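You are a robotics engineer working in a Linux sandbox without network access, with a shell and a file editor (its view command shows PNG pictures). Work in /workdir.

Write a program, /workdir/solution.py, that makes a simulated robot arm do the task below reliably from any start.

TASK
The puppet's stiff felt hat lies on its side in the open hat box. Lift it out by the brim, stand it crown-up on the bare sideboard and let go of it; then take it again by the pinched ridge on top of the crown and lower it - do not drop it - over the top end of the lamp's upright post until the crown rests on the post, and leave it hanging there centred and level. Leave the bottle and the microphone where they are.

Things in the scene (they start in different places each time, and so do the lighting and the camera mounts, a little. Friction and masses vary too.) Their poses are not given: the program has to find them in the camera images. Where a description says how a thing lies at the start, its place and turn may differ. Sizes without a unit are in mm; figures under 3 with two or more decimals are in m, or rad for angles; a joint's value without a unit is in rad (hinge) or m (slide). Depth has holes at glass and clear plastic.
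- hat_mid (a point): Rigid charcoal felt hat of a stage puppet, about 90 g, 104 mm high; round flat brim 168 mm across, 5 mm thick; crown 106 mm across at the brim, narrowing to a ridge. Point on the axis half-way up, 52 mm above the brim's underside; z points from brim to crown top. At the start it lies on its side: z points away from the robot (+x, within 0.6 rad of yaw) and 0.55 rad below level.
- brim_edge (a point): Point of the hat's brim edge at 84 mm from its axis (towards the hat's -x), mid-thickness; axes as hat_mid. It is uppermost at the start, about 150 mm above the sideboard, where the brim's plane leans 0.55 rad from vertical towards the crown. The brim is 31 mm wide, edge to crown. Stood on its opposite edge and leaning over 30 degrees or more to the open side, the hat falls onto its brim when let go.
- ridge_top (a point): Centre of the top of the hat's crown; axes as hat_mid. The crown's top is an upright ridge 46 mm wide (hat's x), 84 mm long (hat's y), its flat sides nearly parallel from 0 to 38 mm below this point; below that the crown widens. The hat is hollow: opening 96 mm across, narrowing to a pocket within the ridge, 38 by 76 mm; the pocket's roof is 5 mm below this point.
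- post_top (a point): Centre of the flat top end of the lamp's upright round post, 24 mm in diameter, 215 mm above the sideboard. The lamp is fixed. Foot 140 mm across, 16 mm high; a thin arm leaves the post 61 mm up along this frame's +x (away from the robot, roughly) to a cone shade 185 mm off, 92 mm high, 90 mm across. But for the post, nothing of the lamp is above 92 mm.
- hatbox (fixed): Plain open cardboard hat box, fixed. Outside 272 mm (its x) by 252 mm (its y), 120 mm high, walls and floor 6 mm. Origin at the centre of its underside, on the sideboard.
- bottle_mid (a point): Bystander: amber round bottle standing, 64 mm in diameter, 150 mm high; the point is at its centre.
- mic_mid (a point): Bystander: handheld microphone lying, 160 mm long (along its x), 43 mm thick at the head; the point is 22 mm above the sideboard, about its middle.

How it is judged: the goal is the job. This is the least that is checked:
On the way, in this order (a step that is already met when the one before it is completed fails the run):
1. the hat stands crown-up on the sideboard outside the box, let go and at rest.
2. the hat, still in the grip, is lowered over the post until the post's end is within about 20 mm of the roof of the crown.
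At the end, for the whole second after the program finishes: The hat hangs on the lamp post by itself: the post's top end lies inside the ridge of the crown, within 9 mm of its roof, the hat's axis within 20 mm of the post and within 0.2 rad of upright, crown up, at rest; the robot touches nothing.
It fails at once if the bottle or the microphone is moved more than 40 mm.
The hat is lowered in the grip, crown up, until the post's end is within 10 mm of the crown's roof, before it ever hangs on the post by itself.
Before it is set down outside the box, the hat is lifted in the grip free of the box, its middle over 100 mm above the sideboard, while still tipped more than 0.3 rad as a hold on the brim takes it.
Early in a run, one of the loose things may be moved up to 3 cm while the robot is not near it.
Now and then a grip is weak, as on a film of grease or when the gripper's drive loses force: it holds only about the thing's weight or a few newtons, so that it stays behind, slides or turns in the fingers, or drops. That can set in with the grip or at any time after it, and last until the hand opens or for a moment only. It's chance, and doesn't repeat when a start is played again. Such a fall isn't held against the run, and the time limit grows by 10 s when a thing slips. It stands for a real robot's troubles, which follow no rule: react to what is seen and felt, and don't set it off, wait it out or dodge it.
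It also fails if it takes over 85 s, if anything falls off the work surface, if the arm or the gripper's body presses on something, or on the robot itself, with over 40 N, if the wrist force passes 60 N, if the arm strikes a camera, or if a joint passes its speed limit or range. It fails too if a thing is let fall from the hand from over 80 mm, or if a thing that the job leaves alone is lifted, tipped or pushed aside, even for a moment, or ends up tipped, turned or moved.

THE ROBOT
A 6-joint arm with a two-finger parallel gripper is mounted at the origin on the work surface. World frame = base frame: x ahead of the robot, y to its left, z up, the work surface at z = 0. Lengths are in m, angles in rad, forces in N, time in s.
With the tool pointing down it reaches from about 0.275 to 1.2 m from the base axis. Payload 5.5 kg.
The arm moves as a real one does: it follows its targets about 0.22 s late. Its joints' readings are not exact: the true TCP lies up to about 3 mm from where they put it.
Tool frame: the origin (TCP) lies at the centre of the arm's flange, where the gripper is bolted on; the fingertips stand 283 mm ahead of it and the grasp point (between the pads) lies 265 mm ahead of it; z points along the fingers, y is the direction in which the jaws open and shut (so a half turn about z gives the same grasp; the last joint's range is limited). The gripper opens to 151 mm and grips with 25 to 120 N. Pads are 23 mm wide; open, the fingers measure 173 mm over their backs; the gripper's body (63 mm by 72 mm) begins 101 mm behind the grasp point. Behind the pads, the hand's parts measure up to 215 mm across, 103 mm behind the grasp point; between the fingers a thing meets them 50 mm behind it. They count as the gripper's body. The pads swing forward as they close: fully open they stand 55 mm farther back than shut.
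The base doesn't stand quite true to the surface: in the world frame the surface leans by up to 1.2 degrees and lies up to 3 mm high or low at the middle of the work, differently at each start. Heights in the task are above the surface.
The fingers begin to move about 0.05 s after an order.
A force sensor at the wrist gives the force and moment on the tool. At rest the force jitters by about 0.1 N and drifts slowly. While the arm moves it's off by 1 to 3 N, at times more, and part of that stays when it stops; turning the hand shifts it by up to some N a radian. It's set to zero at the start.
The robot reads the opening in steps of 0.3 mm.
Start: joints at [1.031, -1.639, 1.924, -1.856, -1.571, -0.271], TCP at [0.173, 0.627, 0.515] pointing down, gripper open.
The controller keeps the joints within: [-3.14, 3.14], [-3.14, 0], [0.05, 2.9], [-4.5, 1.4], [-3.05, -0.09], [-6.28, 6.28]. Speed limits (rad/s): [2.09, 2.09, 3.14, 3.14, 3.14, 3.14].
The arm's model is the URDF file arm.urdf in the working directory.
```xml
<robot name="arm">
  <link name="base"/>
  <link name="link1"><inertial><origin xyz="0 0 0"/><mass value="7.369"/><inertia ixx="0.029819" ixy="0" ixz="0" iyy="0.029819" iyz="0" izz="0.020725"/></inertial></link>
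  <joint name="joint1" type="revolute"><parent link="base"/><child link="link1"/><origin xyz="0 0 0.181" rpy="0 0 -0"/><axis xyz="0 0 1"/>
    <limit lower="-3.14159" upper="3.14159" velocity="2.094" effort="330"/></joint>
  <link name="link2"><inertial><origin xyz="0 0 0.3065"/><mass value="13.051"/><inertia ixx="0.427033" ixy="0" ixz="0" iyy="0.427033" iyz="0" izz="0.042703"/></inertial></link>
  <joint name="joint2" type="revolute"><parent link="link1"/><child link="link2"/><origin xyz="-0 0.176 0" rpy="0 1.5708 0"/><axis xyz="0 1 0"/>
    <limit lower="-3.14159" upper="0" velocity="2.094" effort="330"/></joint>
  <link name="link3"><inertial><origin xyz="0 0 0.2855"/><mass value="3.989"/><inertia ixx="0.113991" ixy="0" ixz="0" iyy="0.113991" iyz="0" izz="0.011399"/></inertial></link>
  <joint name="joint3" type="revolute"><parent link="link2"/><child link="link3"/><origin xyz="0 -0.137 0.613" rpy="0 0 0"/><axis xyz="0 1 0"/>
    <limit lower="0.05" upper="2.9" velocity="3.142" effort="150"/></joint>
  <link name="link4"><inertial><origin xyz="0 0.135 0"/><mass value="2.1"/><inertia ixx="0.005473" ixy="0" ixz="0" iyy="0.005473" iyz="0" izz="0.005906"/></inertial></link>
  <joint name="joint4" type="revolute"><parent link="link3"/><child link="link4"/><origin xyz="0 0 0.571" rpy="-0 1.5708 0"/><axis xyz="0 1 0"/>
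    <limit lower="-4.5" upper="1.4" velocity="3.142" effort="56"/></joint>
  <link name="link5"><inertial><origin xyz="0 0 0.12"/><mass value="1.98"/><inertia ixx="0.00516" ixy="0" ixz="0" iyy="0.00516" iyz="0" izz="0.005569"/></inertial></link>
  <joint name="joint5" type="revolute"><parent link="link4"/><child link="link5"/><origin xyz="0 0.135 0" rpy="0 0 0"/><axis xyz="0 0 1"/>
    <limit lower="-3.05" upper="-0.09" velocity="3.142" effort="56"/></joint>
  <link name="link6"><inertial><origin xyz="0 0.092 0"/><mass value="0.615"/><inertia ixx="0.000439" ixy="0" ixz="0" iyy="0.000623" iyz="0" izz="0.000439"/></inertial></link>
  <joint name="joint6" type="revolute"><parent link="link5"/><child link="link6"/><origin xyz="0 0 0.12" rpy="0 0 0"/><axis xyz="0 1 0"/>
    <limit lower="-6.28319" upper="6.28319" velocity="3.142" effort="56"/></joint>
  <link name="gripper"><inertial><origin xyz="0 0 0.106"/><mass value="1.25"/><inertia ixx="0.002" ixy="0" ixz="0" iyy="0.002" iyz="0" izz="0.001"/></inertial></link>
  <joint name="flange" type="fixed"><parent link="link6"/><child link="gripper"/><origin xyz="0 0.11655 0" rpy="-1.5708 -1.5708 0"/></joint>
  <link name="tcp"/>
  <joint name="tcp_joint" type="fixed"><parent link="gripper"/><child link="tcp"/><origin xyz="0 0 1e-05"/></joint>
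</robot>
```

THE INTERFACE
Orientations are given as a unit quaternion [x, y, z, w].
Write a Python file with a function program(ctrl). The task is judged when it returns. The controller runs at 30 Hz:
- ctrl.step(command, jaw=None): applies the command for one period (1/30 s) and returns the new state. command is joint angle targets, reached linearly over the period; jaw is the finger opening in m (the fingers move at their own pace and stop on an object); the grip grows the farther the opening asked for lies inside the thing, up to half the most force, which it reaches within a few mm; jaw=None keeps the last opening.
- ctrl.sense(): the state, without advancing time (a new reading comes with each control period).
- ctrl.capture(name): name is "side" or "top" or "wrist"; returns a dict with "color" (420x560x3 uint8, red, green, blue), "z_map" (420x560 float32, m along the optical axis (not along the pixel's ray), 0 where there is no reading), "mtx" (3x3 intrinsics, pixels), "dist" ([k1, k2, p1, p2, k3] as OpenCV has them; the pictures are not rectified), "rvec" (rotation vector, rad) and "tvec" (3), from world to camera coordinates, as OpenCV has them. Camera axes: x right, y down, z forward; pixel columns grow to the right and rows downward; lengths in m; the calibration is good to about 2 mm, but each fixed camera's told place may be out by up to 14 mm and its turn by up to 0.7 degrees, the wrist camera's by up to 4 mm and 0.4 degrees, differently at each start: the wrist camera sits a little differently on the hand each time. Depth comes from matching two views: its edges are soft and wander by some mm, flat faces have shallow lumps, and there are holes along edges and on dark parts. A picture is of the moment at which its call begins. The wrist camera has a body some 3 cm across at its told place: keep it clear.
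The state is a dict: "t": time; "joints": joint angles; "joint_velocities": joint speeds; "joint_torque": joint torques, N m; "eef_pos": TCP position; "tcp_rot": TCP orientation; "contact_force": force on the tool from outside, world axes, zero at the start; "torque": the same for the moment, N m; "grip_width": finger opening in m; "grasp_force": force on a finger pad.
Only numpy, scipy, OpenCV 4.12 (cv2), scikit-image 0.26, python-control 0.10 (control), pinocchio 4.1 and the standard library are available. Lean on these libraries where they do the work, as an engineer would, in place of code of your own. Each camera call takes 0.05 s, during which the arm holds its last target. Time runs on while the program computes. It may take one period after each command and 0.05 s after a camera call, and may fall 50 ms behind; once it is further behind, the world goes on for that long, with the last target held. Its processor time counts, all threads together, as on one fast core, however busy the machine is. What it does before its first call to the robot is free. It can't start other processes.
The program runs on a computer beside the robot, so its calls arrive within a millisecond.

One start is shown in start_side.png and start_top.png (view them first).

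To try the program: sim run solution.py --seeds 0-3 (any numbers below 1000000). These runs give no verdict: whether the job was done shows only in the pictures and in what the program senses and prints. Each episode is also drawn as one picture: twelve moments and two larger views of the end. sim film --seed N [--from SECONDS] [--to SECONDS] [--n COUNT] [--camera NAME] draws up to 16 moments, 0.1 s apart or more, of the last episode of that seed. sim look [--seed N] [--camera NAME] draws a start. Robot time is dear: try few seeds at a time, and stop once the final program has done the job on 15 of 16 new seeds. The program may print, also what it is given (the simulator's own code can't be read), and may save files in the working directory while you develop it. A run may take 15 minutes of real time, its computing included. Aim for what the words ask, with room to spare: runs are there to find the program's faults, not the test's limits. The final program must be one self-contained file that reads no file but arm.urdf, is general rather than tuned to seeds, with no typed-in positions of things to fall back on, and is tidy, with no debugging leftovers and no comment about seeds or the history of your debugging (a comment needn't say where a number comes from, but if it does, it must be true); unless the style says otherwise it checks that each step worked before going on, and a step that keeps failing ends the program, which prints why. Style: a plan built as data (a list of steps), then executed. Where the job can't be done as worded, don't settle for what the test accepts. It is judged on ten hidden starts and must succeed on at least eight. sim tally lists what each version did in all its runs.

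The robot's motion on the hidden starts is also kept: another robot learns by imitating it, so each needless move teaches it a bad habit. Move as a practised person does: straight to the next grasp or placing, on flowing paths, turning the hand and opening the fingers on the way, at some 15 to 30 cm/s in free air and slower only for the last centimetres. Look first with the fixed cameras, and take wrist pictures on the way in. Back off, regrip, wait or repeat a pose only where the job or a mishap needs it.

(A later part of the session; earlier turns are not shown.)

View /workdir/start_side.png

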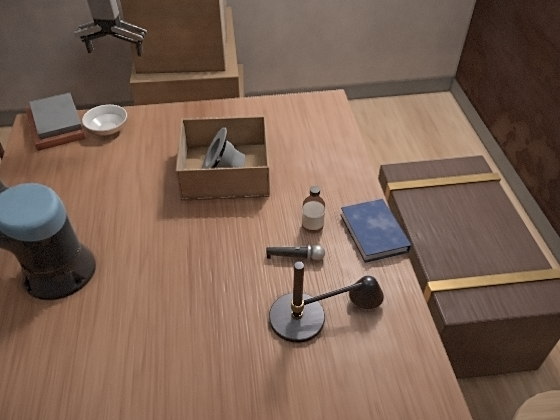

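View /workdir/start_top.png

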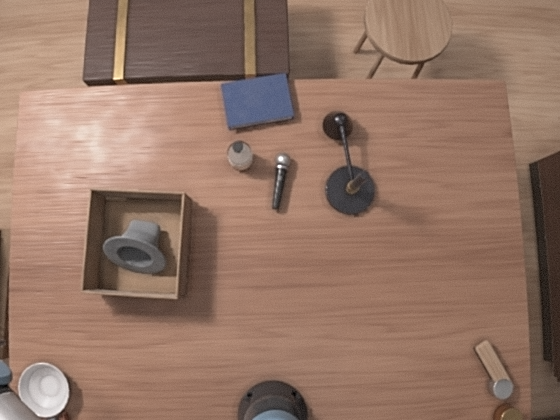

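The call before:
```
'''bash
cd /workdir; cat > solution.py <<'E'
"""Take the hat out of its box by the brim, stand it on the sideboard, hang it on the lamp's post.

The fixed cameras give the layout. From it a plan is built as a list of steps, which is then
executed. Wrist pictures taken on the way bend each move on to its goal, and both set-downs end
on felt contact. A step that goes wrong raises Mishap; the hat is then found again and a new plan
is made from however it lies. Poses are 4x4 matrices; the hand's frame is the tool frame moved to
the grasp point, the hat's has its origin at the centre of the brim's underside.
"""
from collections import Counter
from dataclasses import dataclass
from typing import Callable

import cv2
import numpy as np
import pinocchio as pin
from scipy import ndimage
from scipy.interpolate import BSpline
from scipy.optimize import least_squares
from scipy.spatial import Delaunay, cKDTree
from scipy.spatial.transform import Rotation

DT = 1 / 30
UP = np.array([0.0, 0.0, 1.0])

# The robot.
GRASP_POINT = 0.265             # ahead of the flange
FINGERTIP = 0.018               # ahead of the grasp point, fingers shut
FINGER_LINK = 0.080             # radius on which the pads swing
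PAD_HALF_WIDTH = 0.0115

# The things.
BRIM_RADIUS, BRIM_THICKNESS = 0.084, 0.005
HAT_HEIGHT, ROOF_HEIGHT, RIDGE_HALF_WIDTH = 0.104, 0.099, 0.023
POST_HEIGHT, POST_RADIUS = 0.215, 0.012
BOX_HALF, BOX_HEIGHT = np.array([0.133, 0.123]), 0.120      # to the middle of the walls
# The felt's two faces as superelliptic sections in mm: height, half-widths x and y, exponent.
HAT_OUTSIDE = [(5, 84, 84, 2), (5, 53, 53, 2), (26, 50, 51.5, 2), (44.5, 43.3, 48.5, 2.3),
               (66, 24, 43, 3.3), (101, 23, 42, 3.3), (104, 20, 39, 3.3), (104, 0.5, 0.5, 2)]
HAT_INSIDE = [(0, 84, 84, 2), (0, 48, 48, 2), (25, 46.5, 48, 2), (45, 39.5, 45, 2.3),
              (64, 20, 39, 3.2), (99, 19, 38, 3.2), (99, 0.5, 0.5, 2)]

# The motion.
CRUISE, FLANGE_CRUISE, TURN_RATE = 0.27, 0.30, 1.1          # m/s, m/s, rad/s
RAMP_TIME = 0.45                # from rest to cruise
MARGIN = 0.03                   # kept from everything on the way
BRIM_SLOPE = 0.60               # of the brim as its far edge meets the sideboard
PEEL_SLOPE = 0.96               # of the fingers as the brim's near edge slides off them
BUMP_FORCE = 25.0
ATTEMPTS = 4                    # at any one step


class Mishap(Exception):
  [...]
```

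    def distance(self, points, limit=0.2, berth=0.02):
        """Distance to the nearest obstacle; things that may have been moved get a wider berth."""
        fixed = self.fixed.query(points, distance_upper_bound=limit)[0]
        others = self.others.query(points, distance_upper_bound=limit + berth)[0] - berth
        return np.minimum(np.minimum(fixed, others), limit)

    def sight_sideboard(self, view, spot):
        """Take the sideboard's height about the spot from a wrist picture."""
        bare = view.around(spot, (0.13, 0.13, 0.02)) & view.smooth & ~view.grey
        if np.count_nonzero(bare) > 300:
            self.offset += np.median(self.height(view.points[bare][::10]))

    def sight_post(self, view, hidden):
        """Fit the post's end to a wrist picture; tells whether it showed."""
        points = view.points[view.around(self.post - 0.02 * UP, (0.045, 0.045, 0.04)) & view.smooth].astype(float)
        points = points[~hidden(points)]
        if len(points) < 60:
            return False
        points = points[::len(points) // 300 + 1]

        def outside(top):
            offset = points - top
            above = offset @ self.normal
            return np.maximum(np.linalg.norm(offset - np.outer(above, self.normal), axis=1) - POST_RADIUS, above)

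        crest = np.percentile(points[:, 2], 95)
        start = np.r_[points[points[:, 2] > crest - 0.005, :2].mean(axis=0), crest]
        result = least_squares(outside, start, loss="cauchy", f_scale=0.0015, x_scale=0.01, max_nfev=10)
        if np.median(np.abs(result.fun)) > 0.002 or abs(self.height(result.x) - POST_HEIGHT) > 0.015:
            return False
        self.post = result.x
        return True


class Route:
    """A flowing path of the hand: a spline by the corners, turning and opening on the way."""

    SAMPLES = 400

    def __init__(self, start, corners, goal, jaws, turning=(0.0, 0.8), overshoot=0.0):
        points = np.array([start[:3, 3], *corners, goal[:3, 3] - UP * (overshoot + 1e-5)])
        knots = np.r_[0, 0, np.linspace(0, 1, len(points) - 1), 1, 1]
        dense = BSpline(knots, points, 2)(np.linspace(0, 1, self.SAMPLES))
        run = np.r_[0, np.cumsum(np.linalg.norm(np.diff(dense, axis=0), axis=1))]
        self.share = np.linspace(0, 1, self.SAMPLES)
        self.length, self.overshoot, self.goal = run[-1], overshoot, goal
        self.left = (1 - self.share) * self.length - overshoot
        self.positions = np.column_stack([np.interp(self.share * self.length, run, axis) for axis in dense.T])
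        self.start = start[:3, :3]
        self.twist = pin.log3(goal[:3, :3] @ self.start.T)
        self.turned = smoothstep(self.share, *turning)
        self.jaws = jaws[0] + (jaws[1] - jaws[0]) * smoothstep(self.share, 0.2, 0.5)
        self.poses = np.tile(np.eye(4), (self.SAMPLES, 1, 1))
        self.poses[:, :3, :3] = turn(np.outer(self.turned, self.twist)) @ self.start
        self.poses[:, :3, 3] = self.positions
        count = int(max(self.length / 0.015, np.linalg.norm(self.twist) / 0.08)) + 3
        self.checked = np.linspace(0, self.SAMPLES - 1, min(count, self.SAMPLES)).astype(int)
        self.correction = np.zeros(6)
        self.joints = self.times = None

    def solve(self, arm, q):
        """Find the joints along the way; tells whether the arm can follow."""
        joints = []
        for pose in self.poses[self.checked]:
            before, q = q, arm.ik(pose, q)
            if not arm.reachable(q) or np.abs(q - before).max() > 0.35:
                return False
            joints.append(q)
        self.joints = np.array(joints)
        return True

    def pace(self, arm, speed, arrival, creep_zone):
        """Time the path: cruise, slow for bends, and ease down to the arrival speed."""
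        step = self.length / (self.SAMPLES - 1)
        flange = self.positions - GRASP_POINT * self.poses[:, :3, 2]
        joint_time = np.abs(np.gradient(self.joints, self.checked, axis=0) / (0.5 * arm.model.velocityLimit))
        cruise_time = np.max([np.full(self.SAMPLES, step / speed),
                              np.linalg.norm(np.gradient(flange, axis=0), axis=1) / FLANGE_CRUISE,
                              np.gradient(self.turned) * np.linalg.norm(self.twist) / TURN_RATE,
                              np.interp(np.arange(self.SAMPLES), self.checked, joint_time.max(axis=1))], axis=0)
        bend = np.linalg.norm(np.gradient(np.gradient(self.positions, axis=0), axis=0), axis=1) / step ** 2
        limit = np.minimum(np.sqrt(0.8 / (bend + 1e-3)), arrival + 3.5 * np.maximum(self.left - creep_zone, 0))
        squared = np.minimum(limit * cruise_time / step, 1) ** 2
        squared[[0, -1]] = 0
        gain = 2 * np.cumsum(cruise_time) / RAMP_TIME
        squared = np.minimum.accumulate(squared - gain) + gain
        squared = np.minimum.accumulate((squared + gain)[::-1])[::-1] - gain
        share = np.sqrt(np.maximum(squared, 0))
        self.times = np.r_[0, np.cumsum(2 * cruise_time[1:] / (share[1:] + share[:-1]))]

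    def at(self, clock):
        """Pose, opening and distance left at this time."""
        def now(values):
            return np.interp(clock, self.times, values)
        pose = frame(turn(now(self.turned) * self.twist) @ self.start, [now(axis) for axis in self.positions.T])
        return pose, now(self.jaws), now(self.left)

    def aim(self, goal):
        """Have the path end at a better goal."""
        self.correction = np.r_[goal[:3, 3] - self.goal[:3, 3], pin.log3(goal[:3, :3] @ self.goal[:3, :3].T)]


@dataclass(frozen=True)
class Hold:
    """A part to take the hat by: the opening on the way in, the order that grips, what a grip reads."""
    part: str
    opening: float
    order: float
    widths: tuple


BRIM = Hold("brim", 0.05, 0.0, (0.0005, 0.009))
RIDGE = Hold("ridge", 0.076, 0.038, (0.039, 0.054))
NUDGE = Hold("brim's edge", 0.0, 0.0, ())       # shut fingers, to tip over a hat that is upside down


@dataclass(frozen=True)
class Grasp:
    hold: Hold
    jaws: np.ndarray        # rough direction of the hand's y
    swing: float = 0.0      # round the brim from its highest point

    def pose(self, hat):
        """Where the hand takes a hat that lies so."""
        across, axis = hat[:3, 0], hat[:3, 2]
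        if self.hold is BRIM:
            outward = turn(axis * self.swing) @ unit(UP - axis * axis[2])
            # A little to the open side, so that closing eases the hat up rather than wedging it down.
            point = outward * (BRIM_RADIUS - 0.005) + axis * 0.001
            return frame(axes(axis * np.sign(axis @ self.jaws), -outward), hat[:3, 3] + point)
        across = across * np.sign(across @ self.jaws)
        if self.hold is RIDGE:
            return frame(axes(across, -axis), hat[:3, 3] + axis * (HAT_HEIGHT - 0.015))
        point = across * np.cos(self.swing) * (BRIM_RADIUS - 0.012) - axis * (FINGERTIP + 0.006)
        return frame(axes(across, axis), hat[:3, 3] + point)


@dataclass(frozen=True)
class Spot:
    """Where the hat is to stand, and which way the hand points as it brings it there."""
    centre: np.ndarray
    heading: np.ndarray


@dataclass(frozen=True)
class Step:
    name: str
    action: Callable
    arguments: tuple = ()


class Job:
    """The robot with what it believes about the scene, and the actions that plans are made of."""

    def __init__(self, ctrl):
        self.arm, self.model = Arm(), HatModel()
        self.ctrl, self.state = ctrl, ctrl.sense()
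        self.q, self.jaw = np.array(self.state["joints"]), self.state["grip_width"]
        self.home = self.hand
        self.scene, self.camera_error = None, np.zeros(3)
        self.hat = None                     # its pose when last seen or let go
        self.hold = self.held = None        # while in the grip: by what, and its pose in the hand
        self.stood = self.post_sighted = self.done = False

    # Sensing

    @property
    def hand(self):
        return self.arm.fk(np.array(self.state["joints"]))

    @property
    def target(self):
        return self.arm.fk(self.q)

    def look(self, name="wrist"):
        self.state = self.ctrl.sense()
        if name != "wrist":
            return View(self.ctrl, name, self.scene.shift[name] if self.scene else np.zeros(3))
        view = View(self.ctrl, name, -self.hand[:3, :3] @ self.camera_error)
        view.hide_hand(self.hand)
        return view

    def calibrate_wrist(self):
        """The open pads are at a known place, so where they seem to be shows the camera's offset."""
        view, hand, jaw = View(self.ctrl, "wrist", np.zeros(3)), self.hand, self.state["grip_width"]
        self.arm.camera = local(hand, view.eye)
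        mask = view.inside(hand, (-0.025, -0.1, fingertip(jaw) - 0.032), (0.025, 0.1, fingertip(jaw)))
        points, errors = local(hand, view.points[mask & view.smooth]), []
        for side in (-1, 1):
            pad = points[points[:, 1] * side > 0]
            face = pad[np.abs(pad[:, 0]) < 0.005]
            if len(face) < 10:
                return
            flank = pad[pad[:, 0] > np.percentile(pad[:, 0], 90) - 0.003]
            errors.append((np.median(flank[:, 0]) - PAD_HALF_WIDTH, np.median(face[:, 1]) - side * jaw / 2, 0))
        self.camera_error = np.clip(np.mean(errors, axis=0), -0.005, 0.005)

    def on_robot(self, points):
        hand = self.arm.hand_spheres(self.hand[None], self.state["grip_width"])[0]
        links = self.arm.link_spheres(np.array(self.state["joints"]))
        radii = np.r_[self.arm.hand_radii, self.arm.radii]
        distance, index = cKDTree(np.vstack([hand, links])).query(points, distance_upper_bound=0.15)
        return distance < np.r_[radii, 0][index] + 0.03

    def find_hat(self, views):
        """The hat's pose, however it lies, from the view that shows it best; or None."""
        best = (self.model.ENOUGH, None)
        for view in views:
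            grey = np.flatnonzero(view.grey & view.smooth)
            stride = len(grey) // 4000 + 1
            points = view.points.reshape(-1, 3)[grey[::stride]].astype(float)
            heights = self.scene.height(points)
            points = points[(heights > 0.015) & (heights < 0.4) & self.scene.on_sideboard(points)]
            points = points[~self.on_robot(points) & (self.scene.distance(points, 0.03, 0) > 0.015)]
            if len(points) < 20:
                continue
            blobs = cKDTree(points).query_ball_point(points[::len(points) // 60 + 1], 0.1)
            found = self.model.search(view, points[max(blobs, key=len)].mean(axis=0))
            best = max(best, found, key=lambda pair: pair[0])
            if best[0] > 4 * self.model.ENOUGH:
                break
        return best[1]

    def see_hat(self, view):
        """Update where the loose hat is from a wrist picture; tells whether it showed."""
        pose = self.model.track(view, self.hat)
        if pose is not None:
            self.hat = pose
        return pose is not None

    def see_held(self, view):
        """The same for how the hat sits in the fingers."""
        pose = self.model.track(view, self.hand @ self.held)
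        if pose is not None:
            self.held = np.linalg.inv(self.hand) @ pose
        return pose is not None

    def standing(self):
        centre = self.hat[:3, 3]
        return tilt(self.hat) < 0.08 and self.scene.height(centre) < 0.015 and not self.scene.in_box(centre)

    def from_roof(self, hat):
        """The post's end as seen from the centre of the crown's roof, in the hat's axes."""
        return local(hat, self.scene.post) - ROOF_HEIGHT * UP

    def gripping(self):
        low, high = self.hold.widths
        return low < self.state["grip_width"] < high

    # Moving

    def command(self, q):
        self.q, self.state = q, self.ctrl.step(q, self.jaw)

    def wait(self, seconds):
        for _ in range(round(seconds / DT)):
            self.command(self.q)

    def halt(self):
        """Stay where the arm is, not where its target has got to."""
        self.command(np.array(self.state["joints"]))

    def arrive(self, tolerance):
        for _ in range(30):
            if np.linalg.norm(self.hand[:3, 3] - self.target[:3, 3]) < tolerance:
                return
            self.command(self.q)
        raise Mishap("the hand did not get to its goal")

    def gaps(self, poses, jaws, held=None, joints=None, hat=None):
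        """For each pose, the room left to obstacles, sideboard, the arm itself and a loose hat."""
        hand = spheres = self.arm.hand_spheres(poses, jaws)
        radii, gaps = self.arm.hand_radii, np.ones((len(poses), 4))
        if held is not None:
            spheres = np.hstack([hand, place(poses @ held, self.model.hull)])
            radii = np.r_[radii, np.full(len(self.model.hull), 0.003)]
        if joints is not None:
            links = np.array([self.arm.link_spheres(q) for q in joints])
            gaps[:, 2] = [self.arm.self_gap(*pair, radii) for pair in zip(links, spheres)]
            spheres = np.hstack([spheres, links[:, self.arm.FOREARM.start:]])
            radii = np.r_[radii, self.arm.radii[self.arm.FOREARM.start:]]
        gaps[:, 0] = (self.scene.distance(spheres, 0.11) - radii).min(axis=1)
        gaps[:, 1] = (self.scene.height(spheres) - radii).min(axis=1)
        if hat is not None:
            gaps[:, 3] = (self.model.distance(hat, hand) - self.arm.hand_radii).min(axis=1)
        return gaps

    def route(self, q, goal, jaws, leave, enter, via=(), held=None, hat=None, **shape):
        """The lowest clear arc that starts along `leave` and ends against `enter`, or None."""
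        start = self.arm.fk(q)
        first, last = start[:3, 3], goal[:3, 3]
        raised = np.zeros(2)
        for _ in range(14):
            corners = [first + 0.4 * leave, first + leave + raised[0] * UP,
                       *(point + raised[1] * UP for point in via),
                       last + enter + raised[1] * UP, last + 0.5 * enter]
            route = Route(start, corners, goal, jaws, **shape)
            checked = route.checked[route.left[route.checked] >= -1e-6]
            poses, points = route.poses[checked], route.positions[checked]
            progress = apart(points, first) / (apart(points, first) + apart(points, last) + 1e-6)
            gaps = self.gaps(poses, route.jaws[checked], held, None, hat)
            # Near either end the room asked for tapers to what there is at that end.
            wanted = np.minimum(gaps[0] + 0.3 * apart(points, first)[:, None],
                                gaps[-1] + 0.3 * apart(points, last)[:, None]) - 0.004
            wanted = np.minimum(wanted, (MARGIN, MARGIN, 0.01, 0.015))
            lack = (wanted - gaps).max(axis=1)
            if lack.max() <= 0:
                if not route.solve(self.arm, q):
                    return None
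                gaps = self.gaps(poses[::2], route.jaws[checked][::2], held, route.joints[:len(poses):2], hat)
                lack = np.repeat((wanted[::2] - gaps).max(axis=1), 2)[:len(poses)]
                if lack.max() <= 0:
                    return route
            weights = np.array([1 - progress[lack.argmax()], progress[lack.argmax()]])
            raised += weights / (weights @ weights) * np.clip(1.5 * lack.max(), 0.015, 0.05)
        return None

    def direct(self, corners, goal, **shape):
        """A short path whose shape is given by the job itself."""
        route = Route(self.target, corners, goal, (self.jaw, self.jaw), **shape)
        return route if route.solve(self.arm, self.q) else None

    def follow(self, route, speed=CRUISE, arrival=0.05, creep_zone=0.0):
        """Drive along the route, yielding after each period so that the caller can look and feel."""
        if route is None:
            raise Mishap("there is no clear way")
        route.pace(self.arm, speed, arrival, creep_zone)
        bump = max(BUMP_FORCE, np.linalg.norm(self.state["contact_force"]) + 10)
        clock, left, applied, rate = 0.0, route.length, np.zeros(6), np.zeros(6)
        while True:
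            # A new aim is blended in, critically damped; the path waits for it if little way is left.
            pending = route.correction - applied
            rate += DT * (64 * pending - 16 * rate)
            applied += DT * rate
            size = np.linalg.norm(pending[:3]) + 0.05 * np.linalg.norm(pending[3:])
            if clock >= route.times[-1] and size < 0.0005:
                return
            clock += DT / (1 + (size / (0.002 + 0.25 * max(left, 0))) ** 2)
            pose, jaw, left = route.at(clock)
            q = self.arm.ik(frame(turn(applied[3:]) @ pose[:3, :3], pose[:3, 3] + applied[:3]), self.q)
            if (q is None or not np.all((q > self.arm.lower - 0.1) & (q < self.arm.upper + 0.1))
                    or np.any(np.abs(q - self.q) > 0.85 * DT * self.arm.model.velocityLimit)):
                raise Mishap("the arm cannot follow")
            if not self.hold:
                self.jaw = jaw
            self.command(q)
            if np.linalg.norm(self.state["contact_force"]) > bump:
                self.halt()
                raise Mishap("the hand met something")
            if self.hold and not self.gripping():
                raise Mishap("the hat slipped from the fingers")
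            yield

    def travel(self, route, **pace):
        for _ in self.follow(route, **pace):
            pass

    def withdraw(self, distance):
        """Back the hand off along its fingers."""
        goal = self.target @ frame(np.eye(3), -distance * UP)
        self.travel(self.direct([(self.target[:3, 3] + goal[:3, 3]) / 2], goal), arrival=CRUISE)

    def touch_down(self, route, gap, watch):
        """Follow a route that ends on contact; gap() is the way still to fall, watch() looks and re-aims."""
        by_brim = self.hold is BRIM
        threshold, window, arrival, creep_zone = (1.0, 0.012, 0.03, 0.0) if by_brim else (3.0, 0.006, 0.007, 0.002)
        felt = []
        for _ in self.follow(route, arrival=arrival, creep_zone=creep_zone):
            if by_brim:     # held out on a lever, the load shows far more cleanly in the moment
                lever = np.cross(self.model.lowest(self.hand @ self.held) - self.state["eef_pos"], UP)
                felt.append(lever @ self.state["torque"] / (lever @ lever))
            else:
                felt.append(self.state["contact_force"][2])
            rise = felt[-1] - np.median(felt[-9:-3]) if len(felt) > 9 else 0
            if gap() < window and rise > threshold:
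                self.halt()
                return
            if gap() < ROOF_HEIGHT and rise > 9:
                self.halt()
                if gap() > 2 * window:
                    raise Mishap("the hat was stopped on the way down")
                return
            watch()
        # Nothing was felt: a weak grip lets the hat ride up in the fingers instead.
        self.arrive(0.001)
        if not self.see_held(self.look()) or abs(gap()) > 0.005:
            raise Mishap("the hat came to rest on nothing")

    # Choosing

    def choose_grasp(self):
        """The handiest grasp of the hat as it lies, and the joints that take it."""
        hat, hand, sides = self.hat, self.target, (1, -1)
        if tilt(hat) < 1.0:
            grasps = [Grasp(RIDGE, hat[:3, 0] * side) for side in sides]
        elif tilt(hat) > 2.8:
            grasps = [Grasp(NUDGE, hat[:3, 0] * side, swing) for side in sides for swing in (0, np.pi)]
        else:
            grasps = []
        if 0.6 < tilt(hat) <= 2.8:
            grasps += [Grasp(BRIM, hat[:3, 2] * side, swing) for side in sides for swing in (0, 0.35, -0.35, 0.7, -0.7)]
        options = []
        for grasp in grasps:
            pose = grasp.pose(hat)
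            q = self.arm.ik(pose, self.q)
            if not self.arm.reachable(q):
                continue
            room = self.gaps(pose[None], grasp.hold.opening, joints=[q])[0].min()
            cost = 3 * (np.pi - tilt(pose)) + 0.5 * angle_between(hand, pose) + 100 * max(0.02 - room, 0)
            if grasp.hold is NUDGE:
                cost -= 50 * self.scene.distance(2 * pose[:3, 3] - hat[:3, 3] - 0.08 * UP)
            if room > 0:
                options.append((cost, grasp, q))
        if not options:
            raise Mishap("the hat lies where the hand cannot take it")
        return min(options, key=lambda option: option[0])[1:]

    def resting_pose(self, hold, held, spot):
        """The hand's pose as the held hat first meets the sideboard at the spot."""
        centre = self.scene.raise_to_world(spot.centre)
        if hold is RIDGE:
            return self.level_pose(held, spot.heading, centre)
        ahead = spot.heading * np.cos(BRIM_SLOPE) - UP * np.sin(BRIM_SLOPE)
        crown = spot.heading * np.sin(BRIM_SLOPE) + UP * np.cos(BRIM_SLOPE)
        pose = frame(axes(crown * np.sign(held[1, 2]), ahead), np.zeros(3))
        pose[:3, 3] = centre + BRIM_RADIUS * spot.heading - self.model.lowest(pose @ held)
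        return pose

    def level_pose(self, held, heading, centre):
        """The hand's pose, its y towards the heading, that holds the hat level on the centre."""
        normal = self.scene.normal
        rotation = axes(unit(heading - normal * (heading @ normal)), -normal)
        axis = rotation @ held[:3, 2]
        rotation = turn(np.cross(axis, normal)) @ rotation
        return frame(rotation, centre - rotation @ held[:3, 3])

    def carry_route(self, q, hold, held, spot):
        start = self.arm.fk(q)
        boxed = self.scene.in_box((start @ held)[:3, 3])
        jaws = (np.mean(hold.widths),) * 2
        return self.route(q, self.resting_pose(hold, held, spot), jaws, UP * (0.16 if boxed else 0.05), UP * 0.07,
                          held=held, turning=(0.12 if boxed else 0.05, 0.85), overshoot=0.008)

    def choose_spot(self, q, hold, held):
        """The bare place and heading that cost the least way and turning, and leave the arm room."""
        scene, hand = self.scene, self.arm.fk(q)
        hat = hand @ held
        grid = np.mgrid[-0.2:0.9:0.03, -0.7:0.7:0.03, 0:1].reshape(3, -1).T
        grid = grid[(np.linalg.norm(grid, axis=1) > 0.3) & (apart(grid, scene.post) > 0.24)]
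        grid = grid[scene.on_sideboard(grid[:, None] + ring(0.2, 0, 8)).all(axis=1)]
        room = scene.distance(scene.raise_to_world(grid) + 0.01 * UP) - BRIM_RADIUS
        grid, room = grid[room > 0.045], room[room > 0.045]
        headings = ring(1, 0, 24)
        turns = [angle_between(hand, self.resting_pose(hold, held, Spot(np.zeros(3), way))) for way in headings]
        onward = np.arccos(np.abs(unit((scene.post - grid) * (1, 1, 0)) @ headings.T).clip(0, 1))
        cost = ((apart(grid, hat[:3, 3]) + apart(grid, scene.post) + 2 * np.maximum(0.08 - room, 0))[:, None]
                + 0.3 * np.array(turns) + 0.1 * onward)
        order = np.column_stack(np.unravel_index(np.argsort(cost, axis=None), cost.shape))
        at_origin = np.array([self.resting_pose(hold, held, Spot(np.zeros(3), way)) for way in headings])
        for batch in np.array_split(order[:4000], 20):
            poses = at_origin[batch[:, 1]]
            poses[:, :3, 3] += scene.raise_to_world(grid[batch[:, 0]]) - scene.offset * UP
            wrist = poses[:, :3, 3] - (GRASP_POINT + 0.117) * poses[:, :3, 2]
            fits = (np.linalg.norm(wrist[:, :2], axis=1) > 0.33) & (self.gaps(poses, 0.03)[:, 0] > MARGIN + 0.01)
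            for (cell, way), pose in zip(batch[fits], poses[fits]):
                spot = Spot(grid[cell], headings[way])
                if self.suits(spot, pose, q, hold, held) and self.carry_route(q, hold, held, spot):
                    return spot
        raise Mishap("there is no bare place to stand the hat")

    def suits(self, spot, pose, q, hold, held):
        """Whether the arm has room at the spot to set the hat down, let go and take the ridge."""
        poses = [pose, frame(axes(spot.heading * np.sign(pose[:3, 1] @ spot.heading), -UP),
                             self.scene.raise_to_world(spot.centre) + HAT_HEIGHT * UP)]
        if hold is BRIM:
            poses.insert(1, self.peel(pose, pose @ held)[-1])
        joints = []
        for pose in poses:
            q = self.arm.ik(pose, q)
            if not self.arm.reachable(q) or q[2] > 2.65:
                return False
            joints.append(q)
        return self.gaps(np.array(poses), RIDGE.opening, joints=joints)[:, [0, 2]].min() > MARGIN

    def peel(self, hand, hat, jaw=0.024):
        """Hand poses that let the brim's near edge down on the lower finger and slide out from under it."""
        heading = unit(hand[:3, 2] * (1, 1, 0))
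        pivot = self.model.lowest(hat)
        span = (pivot - hand[:3, 3]) @ hand[:3, 2] + 0.005
        lower_tip = np.array([0, -np.sign(hand[2, 1]) * jaw / 2, fingertip(jaw)])
        pivot = pivot + hand[:3, 0] * ((hand[:3, 3] - pivot) @ hand[:3, 0])
        poses = []
        for u in (1 / 3, 2 / 3, 1):
            slope, overlap = BRIM_SLOPE + u * (0.11 - BRIM_SLOPE), 0.022 - 0.016 * u
            rotation = turn(np.cross(UP, heading) * u * (PEEL_SLOPE - BRIM_SLOPE)) @ hand[:3, :3]
            edge = pivot + span * (UP * np.sin(slope) - heading * np.cos(slope))
            poses.append(frame(rotation, edge + rotation @ (overlap * UP - lower_tip)))
        return poses + [frame(poses[-1][:3, :3], poses[-1][:3, 3] - 0.02 * heading)]

    # Actions

    def survey(self):
        self.scene = None
        top, side = self.look("top"), self.look("side")
        self.calibrate_wrist()
        self.scene = Scene(top, side, self.on_robot)
        self.hat = self.find_hat(self.look(name) for name in ("top", "side"))
        if self.hat is None:
            raise Mishap("the hat is not to be seen")

    def reach(self, grasp):
        """Bring the open fingers round the hat, correcting by wrist pictures on the way in."""
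        goal, start = grasp.pose(self.hat), self.target
        offset = local(goal, start[:3, 3])
        lined_up = np.linalg.norm(offset[:2]) < 0.008 and angle_between(start, goal) < 0.15
        longest = 0.13 if grasp.hold is BRIM else 0.07
        enter = np.linalg.norm(offset) / 2 if lined_up else np.clip(0.4 * np.linalg.norm(offset), 0.06, longest)
        low = apart(start[:3, 3], goal[:3, 3]) < 0.15 and start[2, 3] < goal[2, 3] and not lined_up
        leave = UP * (goal[2, 3] + 0.04 - start[2, 3]) * low
        route = self.route(self.q, goal, (self.jaw, grasp.hold.opening), leave, -enter * goal[:3, 2], hat=self.hat)
        mark, seen_at = (0.2 if grasp.hold is BRIM else 0.075), np.inf
        for _ in self.follow(route):
            offset = local(goal, self.hand[:3, 3])
            distance = np.linalg.norm(offset)
            if distance > mark or seen_at < 0.11 or offset[2] > 0.002:
                continue
            if self.see_hat(self.look()):
                moved, goal = goal, grasp.pose(self.hat)
                if angle_between(moved, goal) > 0.5 or np.linalg.norm(goal[:3, 3] - route.goal[:3, 3]) > 0.08:
                    raise Mishap("the hat lies otherwise than it did")
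                route.aim(goal)
                mark, seen_at = 0.1, distance
            elif distance < 0.07:
                raise Mishap("the hat is not where it was")
            else:
                mark = distance - 0.03
        self.arrive(0.002)

    def grip(self, hold):
        self.jaw = hold.order
        widths = []
        for _ in range(30):
            self.command(self.q)
            widths.append(self.state["grip_width"])
            if len(widths) > 5 and widths[-3] - widths[-1] < 0.0004:
                break
        self.hold = hold
        closed_on_it, force = self.gripping(), self.state["grasp_force"]
        if not closed_on_it or force < 10:
            self.let_go()
            raise Mishap(f"the grip is only {force:.0f} N" if closed_on_it else "the fingers did not close on it")
        self.held = np.linalg.inv(self.hand) @ self.hat

    def let_go(self, opening=None):
        """Open the fingers, and wait until the pads are off the felt."""
        self.jaw = opening or self.hold.opening
        clear = min(self.state["grip_width"] + 0.012, self.jaw - 0.001)
        self.hold = self.held = None
        for _ in range(20):
            self.command(self.q)
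            if self.state["grip_width"] > clear:
                return
        raise Mishap("the fingers do not open")

    def set_down(self, spot):
        """Carry the hat to the spot and lower it until it meets the sideboard."""
        hold = self.hold
        route = self.carry_route(self.q, hold, self.held, spot)
        marks = [0.075]

        def gap():
            return self.scene.height(self.model.lowest(self.hand @ self.held))

        def watch():
            if marks and gap() < marks[0] and np.linalg.norm(self.hand[:3, 3] - route.goal[:3, 3]) < 0.12:
                marks.pop()
                view = self.look()
                self.scene.sight_sideboard(view, self.scene.raise_to_world(spot.centre))
                if not self.see_held(view):
                    raise Mishap("the hat does not sit in the fingers as it did")
                route.aim(self.resting_pose(hold, self.held, spot))

        self.touch_down(route, gap, watch)

    def lay_down(self):
        """Loosen the hold and let the brim down flat, or simply let go of the ridge."""
        hand, hat = self.target, self.hand @ self.held
        if self.hold is RIDGE:
            self.hat = hat
            self.let_go()
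            self.withdraw(0.05)
        else:
            heading = unit(hand[:3, 2] * (1, 1, 0))
            flat = Rotation.align_vectors([UP], [hat[:3, 2]])[0].as_matrix() @ hat[:3, :3]
            self.hat = frame(flat, self.model.lowest(hat) - BRIM_RADIUS * heading)
            *corners, end = self.peel(hand, hat)
            self.let_go(0.024)
            self.travel(self.direct([pose[:3, 3] for pose in corners], end), speed=0.15)
        self.arrive(0.004)
        if not (self.see_hat(self.look()) and self.standing()):
            raise Mishap("the hat does not stand crown-up")
        self.stood = True

    def hang(self):
        """Carry the hat over the post and lower it until the crown rests on the post's end."""
        scene, hand = self.scene, self.target
        hat = hand @ self.held
        heading = unit(hand[:3, 1] * (1, 1, 0))
        threaded = np.linalg.norm(self.from_roof(hat)[:2]) < 0.05 and self.from_roof(hat)[2] > -ROOF_HEIGHT
        way = (scene.post - hat[:3, 3]) * (1, 1, 0)
        via, marks = [], []
        if not self.post_sighted:
            # The wrist camera sees past the brim along the jaws' line, so the post is neared along it.
            if np.linalg.norm(way) < 0.2:
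                way = heading * np.sign(heading @ way + 1e-9) * 0.2
                via = [scene.post - way + 0.04 * UP + hand[:3, 3] - hat[:3, 3]]
            line = unit(way) * np.sign(heading @ way)
            off_line = np.arctan2(np.cross(heading, line)[2], heading @ line)
            heading = turn(UP * (off_line - np.clip(off_line, -0.45, 0.45))) @ heading

        def goal():
            return self.level_pose(self.held, heading, scene.post - ROOF_HEIGHT * scene.normal)

        def gap():
            offset = self.from_roof(self.hand @ self.held)
            return -offset[2] if np.linalg.norm(offset[:2]) < 0.03 else np.inf

        def watch():
            hat = self.hand @ self.held
            distance = apart(hat[:3, 3], scene.post)
            if marks and 0.1 < distance < marks[0] and self.from_roof(hat)[2] < 0.04 - ROOF_HEIGHT:
                view = self.look()
                self.see_held(view)
                hat = self.hand @ self.held
                self.post_sighted |= scene.sight_post(view, lambda points: self.model.distance(hat, points) < 0.012)
                marks[0] = 0 if self.post_sighted else distance - 0.02
                route.aim(goal())
            elif len(marks) == 2 and gap() < 0.06:
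                marks.clear()
                if not self.see_held(self.look()):
                    raise Mishap("the hat does not sit in the fingers as it did")
                route.aim(goal())
            if not self.post_sighted and distance < 0.06 and self.from_roof(hat)[2] < -ROOF_HEIGHT and marks[0] < 0.17:
                raise Mishap("the wrist camera did not get sight of the post")

        if threaded and self.post_sighted:
            self.see_held(self.look())
            corners = [hand[:3, 3] + 0.03 * hat[:3, 2], goal()[:3, 3] + 0.03 * UP]
            route = self.direct(corners, goal(), overshoot=0.006)
        else:
            marks += [0.17, 0.06]
            enter = scene.normal * (ROOF_HEIGHT + 0.04)
            rise = max(goal()[2, 3] + 0.8 * enter[2] - hand[2, 3], 0.02)
            leave = hat[:3, 2] * rise if threaded else UP * rise
            route = self.route(self.q, goal(), (0.046, 0.046), leave, enter, via, self.held,
                               turning=(0.05, 0.5), overshoot=0.006)
        try:
            self.touch_down(route, gap, watch)
        except Mishap:
            self.post_sighted &= not self.gripping()
            raise

    def leave_hanging(self):
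        self.hat = self.hand @ self.held
        self.let_go()
        self.withdraw(0.08)
        self.arrive(0.005)
        if not self.see_hat(self.look()):
            raise Mishap("the hat did not stay on the post")
        offset = self.from_roof(self.hat)
        if tilt(self.hat) > 0.12 or np.linalg.norm(offset[:2]) > 0.012 or abs(offset[2]) > 0.007:
            raise Mishap("the hat hangs askew")
        print(f"The hat hangs on the post, {1000 * np.linalg.norm(offset[:2]):.1f} mm off centre, "
              f"tilted {tilt(self.hat):.3f} rad, its roof {-1000 * offset[2]:.1f} mm above the post's end.")
        self.done = True

    def tip_over(self):
        """Press the brim of an upside-down hat until it falls on its side."""
        hand, hat = self.target, self.hat
        side = unit((hand[:3, 3] - hat[:3, 3]) * (1, 1, 0))
        pivot = hat[:3, 3] + HAT_HEIGHT * hat[:3, 2] + RIDGE_HALF_WIDTH * side
        arm = hand[:3, 3] - (FINGERTIP + 0.006) * UP - pivot
        arc = [pivot + turn(np.cross(UP, side) * angle) @ arm + FINGERTIP * UP for angle in (0, 0.17, 0.34, 0.5)]
        self.travel(self.direct(arc[:-1], frame(hand[:3, :3], arc[-1])), speed=0.08)
        self.arrive(0.003)
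        self.withdraw(0.14)
        self.regroup()
        if tilt(self.hat) > 2.8:
            raise Mishap("the hat is still upside down")

    def regroup(self):
        """After a mishap, find out where the hat is now."""
        self.wait(0.2)
        if self.hold and self.gripping():
            view = self.look()
            if not self.see_held(view):
                evidence, pose = self.model.search(view, (self.hand @ self.held)[:3, 3])
                if evidence < self.model.ENOUGH:
                    raise Mishap("the hat in the fingers is not to be made out")
                self.held = np.linalg.inv(self.hand) @ pose
            return
        if self.hold:
            self.let_go()
            self.wait(0.2)
        self.hat = None
        for _ in range(6):
            before, self.hat = self.hat, self.find_hat(self.look(name) for name in ("wrist", "top", "side"))
            if self.hat is None:
                self.stand_back()
            elif before is not None and np.abs(before[:3, 2:] - self.hat[:3, 2:]).max(axis=0) @ (0.1, 1) < 0.012:
                self.stood |= self.standing()
                return
        raise Mishap("the hat is not to be seen at rest")

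    def stand_back(self):
        """Clear the cameras' view: first upwards, then back to where the arm began."""
        hand = self.target
        if self.scene.height(hand[:3, 3]) < 0.3 and apart(hand[:3, 3], self.home[:3, 3]) > 0.01:
            rise = (0.32 - self.scene.height(hand[:3, 3])) * UP
            goal = frame(axes(unit(hand[:3, 1] * (1, 1, 0)), -UP), hand[:3, 3] - 0.04 * hand[:3, 2] + rise)
            self.travel(self.route(self.q, goal, (self.jaw, self.jaw), -0.04 * hand[:3, 2], -0.3 * rise))
        elif apart(hand[:3, 3], self.home[:3, 3]) > 0.01:
            self.travel(self.route(self.q, self.home, (self.jaw, self.jaw), 0.02 * UP, 0.05 * UP))
        self.arrive(0.005)


def make_plan(job):
    """The steps from how things are now to the end of the job."""
    hold, held, q, plan = job.hold, job.held, job.q, []

    def take(grasp):
        return [Step(f"reach for the {grasp.hold.part}", job.reach, (grasp,)),
                Step(f"grip the {grasp.hold.part}", job.grip, (grasp.hold,))]

    if not hold:
        grasp, q = job.choose_grasp()
        if grasp.hold is NUDGE:
            return [take(grasp)[0], Step("tip the hat on to its side", job.tip_over)]
        hold, held = grasp.hold, np.linalg.inv(grasp.pose(job.hat)) @ job.hat
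        plan += take(grasp)
    if hold is BRIM or not job.stood:
        spot = job.choose_spot(q, hold, held)
        jaws = spot.heading * np.sign(job.resting_pose(hold, held, spot)[:3, 1] @ spot.heading)
        plan += [Step("carry the hat to the bare sideboard", job.set_down, (spot,)),
                 Step("stand the hat and let go", job.lay_down),
                 *take(Grasp(RIDGE, jaws))]
    return plan + [Step("lower the hat over the post", job.hang),
                   Step("leave the hat hanging", job.leave_hanging)]


def program(ctrl):
    cv2.setNumThreads(1)
    job, failures = Job(ctrl), Counter()
    survey = Step("look the scene over", job.survey)
    plan = [survey]
    while not job.done:
        name = "plan"
        try:
            plan = plan or make_plan(job)
            step = plan.pop(0)
            name = step.name
            print(f"{job.state['t']:5.1f} s  {name}")
            step.action(*step.arguments)
        except Mishap as mishap:
            failures[name] += 1
            print(f"{job.state['t']:5.1f} s  failed to {name}: {mishap}")
            if failures[name] == ATTEMPTS:
                print(f"Giving up: {ATTEMPTS} attempts to {name} have failed.")
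                return
            plan = [Step("find the hat again", job.regroup) if job.scene else survey]
E
cat > dev/offline.py <<'E'
import sys,time,pickle; sys.path.insert(0,'.')
import numpy as np, cv2, solution as S
cv2.setNumThreads(1)
np.set_printoptions(precision=3,suppress=True,linewidth=200)
class Fake:
    def __init__(s,d): s.d=d
    def sense(s): return s.d['s']
    def capture(s,n): return s.d[n]
M=S.HatModel(); S.HatModel=type('H',(),{'__new__':lambda c:M})
def job(i):
    j=S.Job(Fake(pickle.load(open(f'data/s{i}.pkl','rb')))); return j
if __name__=='__main__':
  import matplotlib; matplotlib.use('Agg'); import matplotlib.pyplot as plt
  fig,ax=plt.subplots(4,6,figsize=(24,13)); ax=ax.ravel()
  for i in range(22):
    j=job(i); t=time.time(); j.survey(); t1=time.time(); plan=S.make_plan(j); t2=time.time()
    g=plan[0].arguments[0]; spot=plan[2].arguments[0]; q=j.arm.ik(g.pose(j.hat),j.q); held=np.linalg.inv(g.pose(j.hat))@j.hat
    r=j.carry_route(q,S.BRIM,held,spot); t3=time.time(); r.pace(j.arm,S.CRUISE,.03,0)
    print(i,'%.2f %.2f %.2f'%(t1-t,t2-t1,t3-t2),'hat',j.hat[:3,3],j.hat[:3,2],'ev %.4f'%M.evidence(j.hat,j.look('top')),'post',j.scene.post,'cam',j.camera_error[:2]*1e3,'sw',g.swing,'spot',spot.centre[:2],'%.0f'%np.degrees(np.arctan2(*spot.heading[1::-1])),'L %.2f T %.1f zmax %.2f'%(r.length,r.times[-1],r.positions[:,2].max()),r.joints[-1])
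    a=ax[i]
    for tr,c in((j.scene.fixed,'k'),(j.scene.others,'r')): a.plot(-tr.data[:,1],tr.data[:,0],c+'.',ms=1)
    for P,c in((S.place(j.hat,M.hull),'b'),(spot.centre+S.ring(.084,0,30),'g')): a.plot(-P[:,1],P[:,0],c+'.',ms=2)
    a.plot(-r.positions[:,1],r.positions[:,0],'c'); L=j.arm.link_spheres(r.joints[-1]); L=np.vstack([L,r.positions[-1]]); a.plot(-L[:,1],L[:,0],'m.-'); a.set_aspect(1); a.set_title(i); a.set_xlim(-.75,.75); a.set_ylim(-.15,.95)
  plt.tight_layout(); plt.savefig('dev/a.png',dpi=80)
E
OMP_NUM_THREADS=1 python3 dev/offline.py
```

```text
0 0.33 0.06 0.04 hat [0.475 0.377 0.083] [ 0.807  0.313 -0.502] ev 0.0169 post [ 0.615 -0.237  0.208] cam [-1.163  1.706] sw 0 spot [0.46 0.08] 75 L 0.69 T 4.5 zmax 0.33 [-1.034 -1.678  2.47  -1.569 -0.938 -4.187]
1 0.18 0.06 0.04 hat [ 0.59  -0.242  0.075] [ 0.708  0.466 -0.531] ev 0.0149 post [0.47  0.25  0.215] cam [-0.281 -2.005] sw 0 spot [0.37 0.02] 75 L 0.65 T 3.9 zmax 0.34 [-1.288 -1.724  2.481 -1.432 -1.129 -4.383]
2 0.19 0.06 0.03 hat [0.474 0.292 0.081] [ 0.834 -0.178 -0.522] ev 0.0153 post [ 0.547 -0.271  0.207] cam [-2.307  0.935] sw 0 spot [0.31 0.02] -75 L 0.63 T 3.8 zmax 0.34 [ 0.628 -1.699  2.576 -1.965 -2.451  0.597]
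3 0.16 0.06 0.03 hat [ 0.439 -0.407  0.079] [ 0.818 -0.26  -0.514] ev 0.0150 post [0.449 0.354 0.213] cam [1.356 0.891] sw 0 spot [ 0.43 -0.07] -75 L 0.73 T 4.6 zmax 0.34 [ 0.29  -1.583  2.617 -2.563 -2.541  0.05 ]
4 0.11 0.04 0.02 hat [0.532 0.286 0.079] [ 0.831 -0.139 -0.538] ev 0.0165 post [ 0.494 -0.367  0.215] cam [1.338 0.883] sw 0 spot [ 0.4  -0.01] -75 L 0.62 T 3.8 zmax 0.34 [ 0.452 -1.621  2.558 -2.237 -2.516  0.329]
5 0.13 0.05 0.04 hat [ 0.473 -0.255  0.074] [ 0.845 -0.167 -0.507] ev 0.0153 post [0.578 0.31  0.22 ] cam [3.636 1.522] sw 0 spot [0.46 0.08] -60 L 0.72 T 4.6 zmax 0.33 [ 0.59  -1.529  2.534 -2.479 -2.538  0.117]
6 0.16 0.05 0.03 hat [0.58  0.3   0.077] [ 0.776 -0.332 -0.536] ev 0.0155 post [ 0.611 -0.319  0.215] cam [1.035 1.687] sw 0 spot [0.46 0.02] -60 L 0.62 T 3.8 zmax 0.34 [ 0.468 -1.55   2.631 -2.733 -2.539 -0.098]
7 0.16 0.07 0.04 hat [ 0.469 -0.163  0.075] [ 0.857  0.122 -0.501] ev 0.0155 post [0.536 0.342 0.22 ] cam [ 0.594 -0.572] sw 0 spot [0.31 0.26] -30 L 0.79 T 5.0 zmax 0.33 [ 1.179 -1.631  2.599 -2.349 -2.529  0.231]
8 0.17 0.06 0.02 hat [0.357 0.264 0.08 ] [ 0.844  0.022 -0.537] ev 0.0145 post [ 0.548 -0.284  0.216] cam [ 0.371 -0.674] sw 0 spot [ 0.4  -0.04] 60 L 0.69 T 4.4 zmax 0.34 [-1.45  -1.758  2.513 -1.463 -1.052 -4.311]
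9 0.15 0.06 0.04 hat [ 0.629 -0.176  0.079] [ 0.831  0.178 -0.527] ev 0.0158 post [0.602 0.408 0.212] cam [1.35  2.156] sw 0 spot [0.43 0.05] 75 L 0.64 T 3.9 zmax 0.34 [-1.13  -1.687  2.465 -1.509 -1.008 -4.266]
10 0.17 0.06 0.04 hat [0.524 0.231 0.083] [ 0.84  -0.053 -0.54 ] ev 0.0153 post [ 0.486 -0.269  0.211] cam [-1.54  -2.127] sw 0 spot [ 0.4  -0.04] 60 L 0.70 T 4.5 zmax 0.34 [-1.453 -1.761  2.516 -1.461 -1.054 -4.313]
11 0.17 0.07 0.03 hat [0.462 0.25  0.079] [ 0.833  0.208 -0.512] ev 0.0151 post [ 0.556 -0.338  0.218] cam [-2.228  1.768] sw 0 spot [ 0.4  -0.04] 60 L 0.69 T 4.5 zmax 0.33 [-1.455 -1.762  2.517 -1.461 -1.056 -4.315]
12 0.17 0.05 0.02 hat [ 0.56  -0.288  0.084] [ 0.828  0.251 -0.502] ev 0.0147 post [0.417 0.248 0.214] cam [2.528 0.023] sw 0 spot [ 0.43 -0.01] 60 L 0.63 T 3.8 zmax 0.35 [-1.356 -1.774  2.533 -1.506 -0.982 -4.237]
13 0.10 0.04 0.02 hat [ 0.499 -0.109  0.078] [ 0.777 -0.339 -0.53 ] ev 0.0164 post [0.513 0.33  0.217] cam [0.91  2.577] sw 0 spot [0.31 0.2 ] -45 L 0.78 T 4.9 zmax 0.35 [ 1.07  -1.646  2.535 -2.07  -2.485  0.479]
14 0.11 0.04 0.02 hat [ 0.506 -0.278  0.083] [ 0.832  0.208 -0.515] ev 0.0153 post [0.558 0.298 0.214] cam [-0.836  1.527] sw 0 spot [0.37 0.14] 90 L 0.69 T 4.0 zmax 0.33 [-0.963 -1.723  2.492 -1.463 -1.08  -4.338]
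15 0.13 0.05 0.03 hat [0.555 0.279 0.085] [ 0.857  0.085 -0.508] ev 0.0153 post [ 0.477 -0.262  0.21 ] cam [ 1.698 -3.187] sw 0 spot [ 0.4  -0.01] 60 L 0.73 T 4.7 zmax 0.35 [-1.441 -1.816  2.557 -1.452 -1.045 -4.304]
16 0.13 0.04 0.03 hat [ 0.427 -0.371  0.087] [ 0.743 -0.444 -0.501] ev 0.0166 post [0.508 0.318 0.212] cam [-0.508  0.046] sw 0 spot [ 0.46 -0.01] -75 L 0.75 T 4.8 zmax 0.36 [ 0.397 -1.528  2.494 -2.342 -2.528  0.236]
17 0.17 0.05 0.03 hat [0.579 0.277 0.082] [ 0.815 -0.209 -0.54 ] ev 0.0163 post [ 0.443 -0.212  0.209] cam [3.684 0.194] sw 0 spot [0.4  0.05] -60 L 0.64 T 4.0 zmax 0.34 [ 0.612 -1.636  2.634 -2.44  -2.536  0.155]
18 0.15 0.05 0.03 hat [ 0.539 -0.247  0.075] [ 0.826 -0.241 -0.51 ] ev 0.0170 post [0.503 0.213 0.214] cam [-1.136  1.211] sw 0 spot [ 0.4  -0.01] 60 L 0.63 T 3.8 zmax 0.34 [-1.441 -1.806  2.562 -1.468 -1.045 -4.304]
19 0.15 0.04 0.02 hat [ 0.56  -0.239  0.076] [ 0.792 -0.308 -0.527] ev 0.0174 post [0.626 0.314 0.219] cam [ 0.056 -1.503] sw 0 spot [0.49 0.08] 60 L 0.65 T 3.9 zmax 0.34 [-1.121 -1.829  2.603 -1.656 -0.82  -4.02 ]
20 0.15 0.06 0.04 hat [ 0.544 -0.318  0.089] [ 0.846  0.126 -0.519] ev 0.0148 post [0.442 0.398 0.208] cam [1.15  0.786] sw 0 spot [0.43 0.14] 75 L 0.73 T 4.0 zmax 0.34 [-1.018 -1.802  2.567 -1.549 -0.927 -4.173]
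21 0.18 2.03 0.03 hat [0.559 0.263 0.078] [ 0.781  0.353 -0.515] ev 0.0162 post [ 0.477 -0.188  0.216] cam [2.433 0.864] sw 0 spot [0.34 0.02] -75 L 0.66 T 4.0 zmax 0.34 [ 0.585 -1.676  2.55  -2.01  -2.47   0.536]
```

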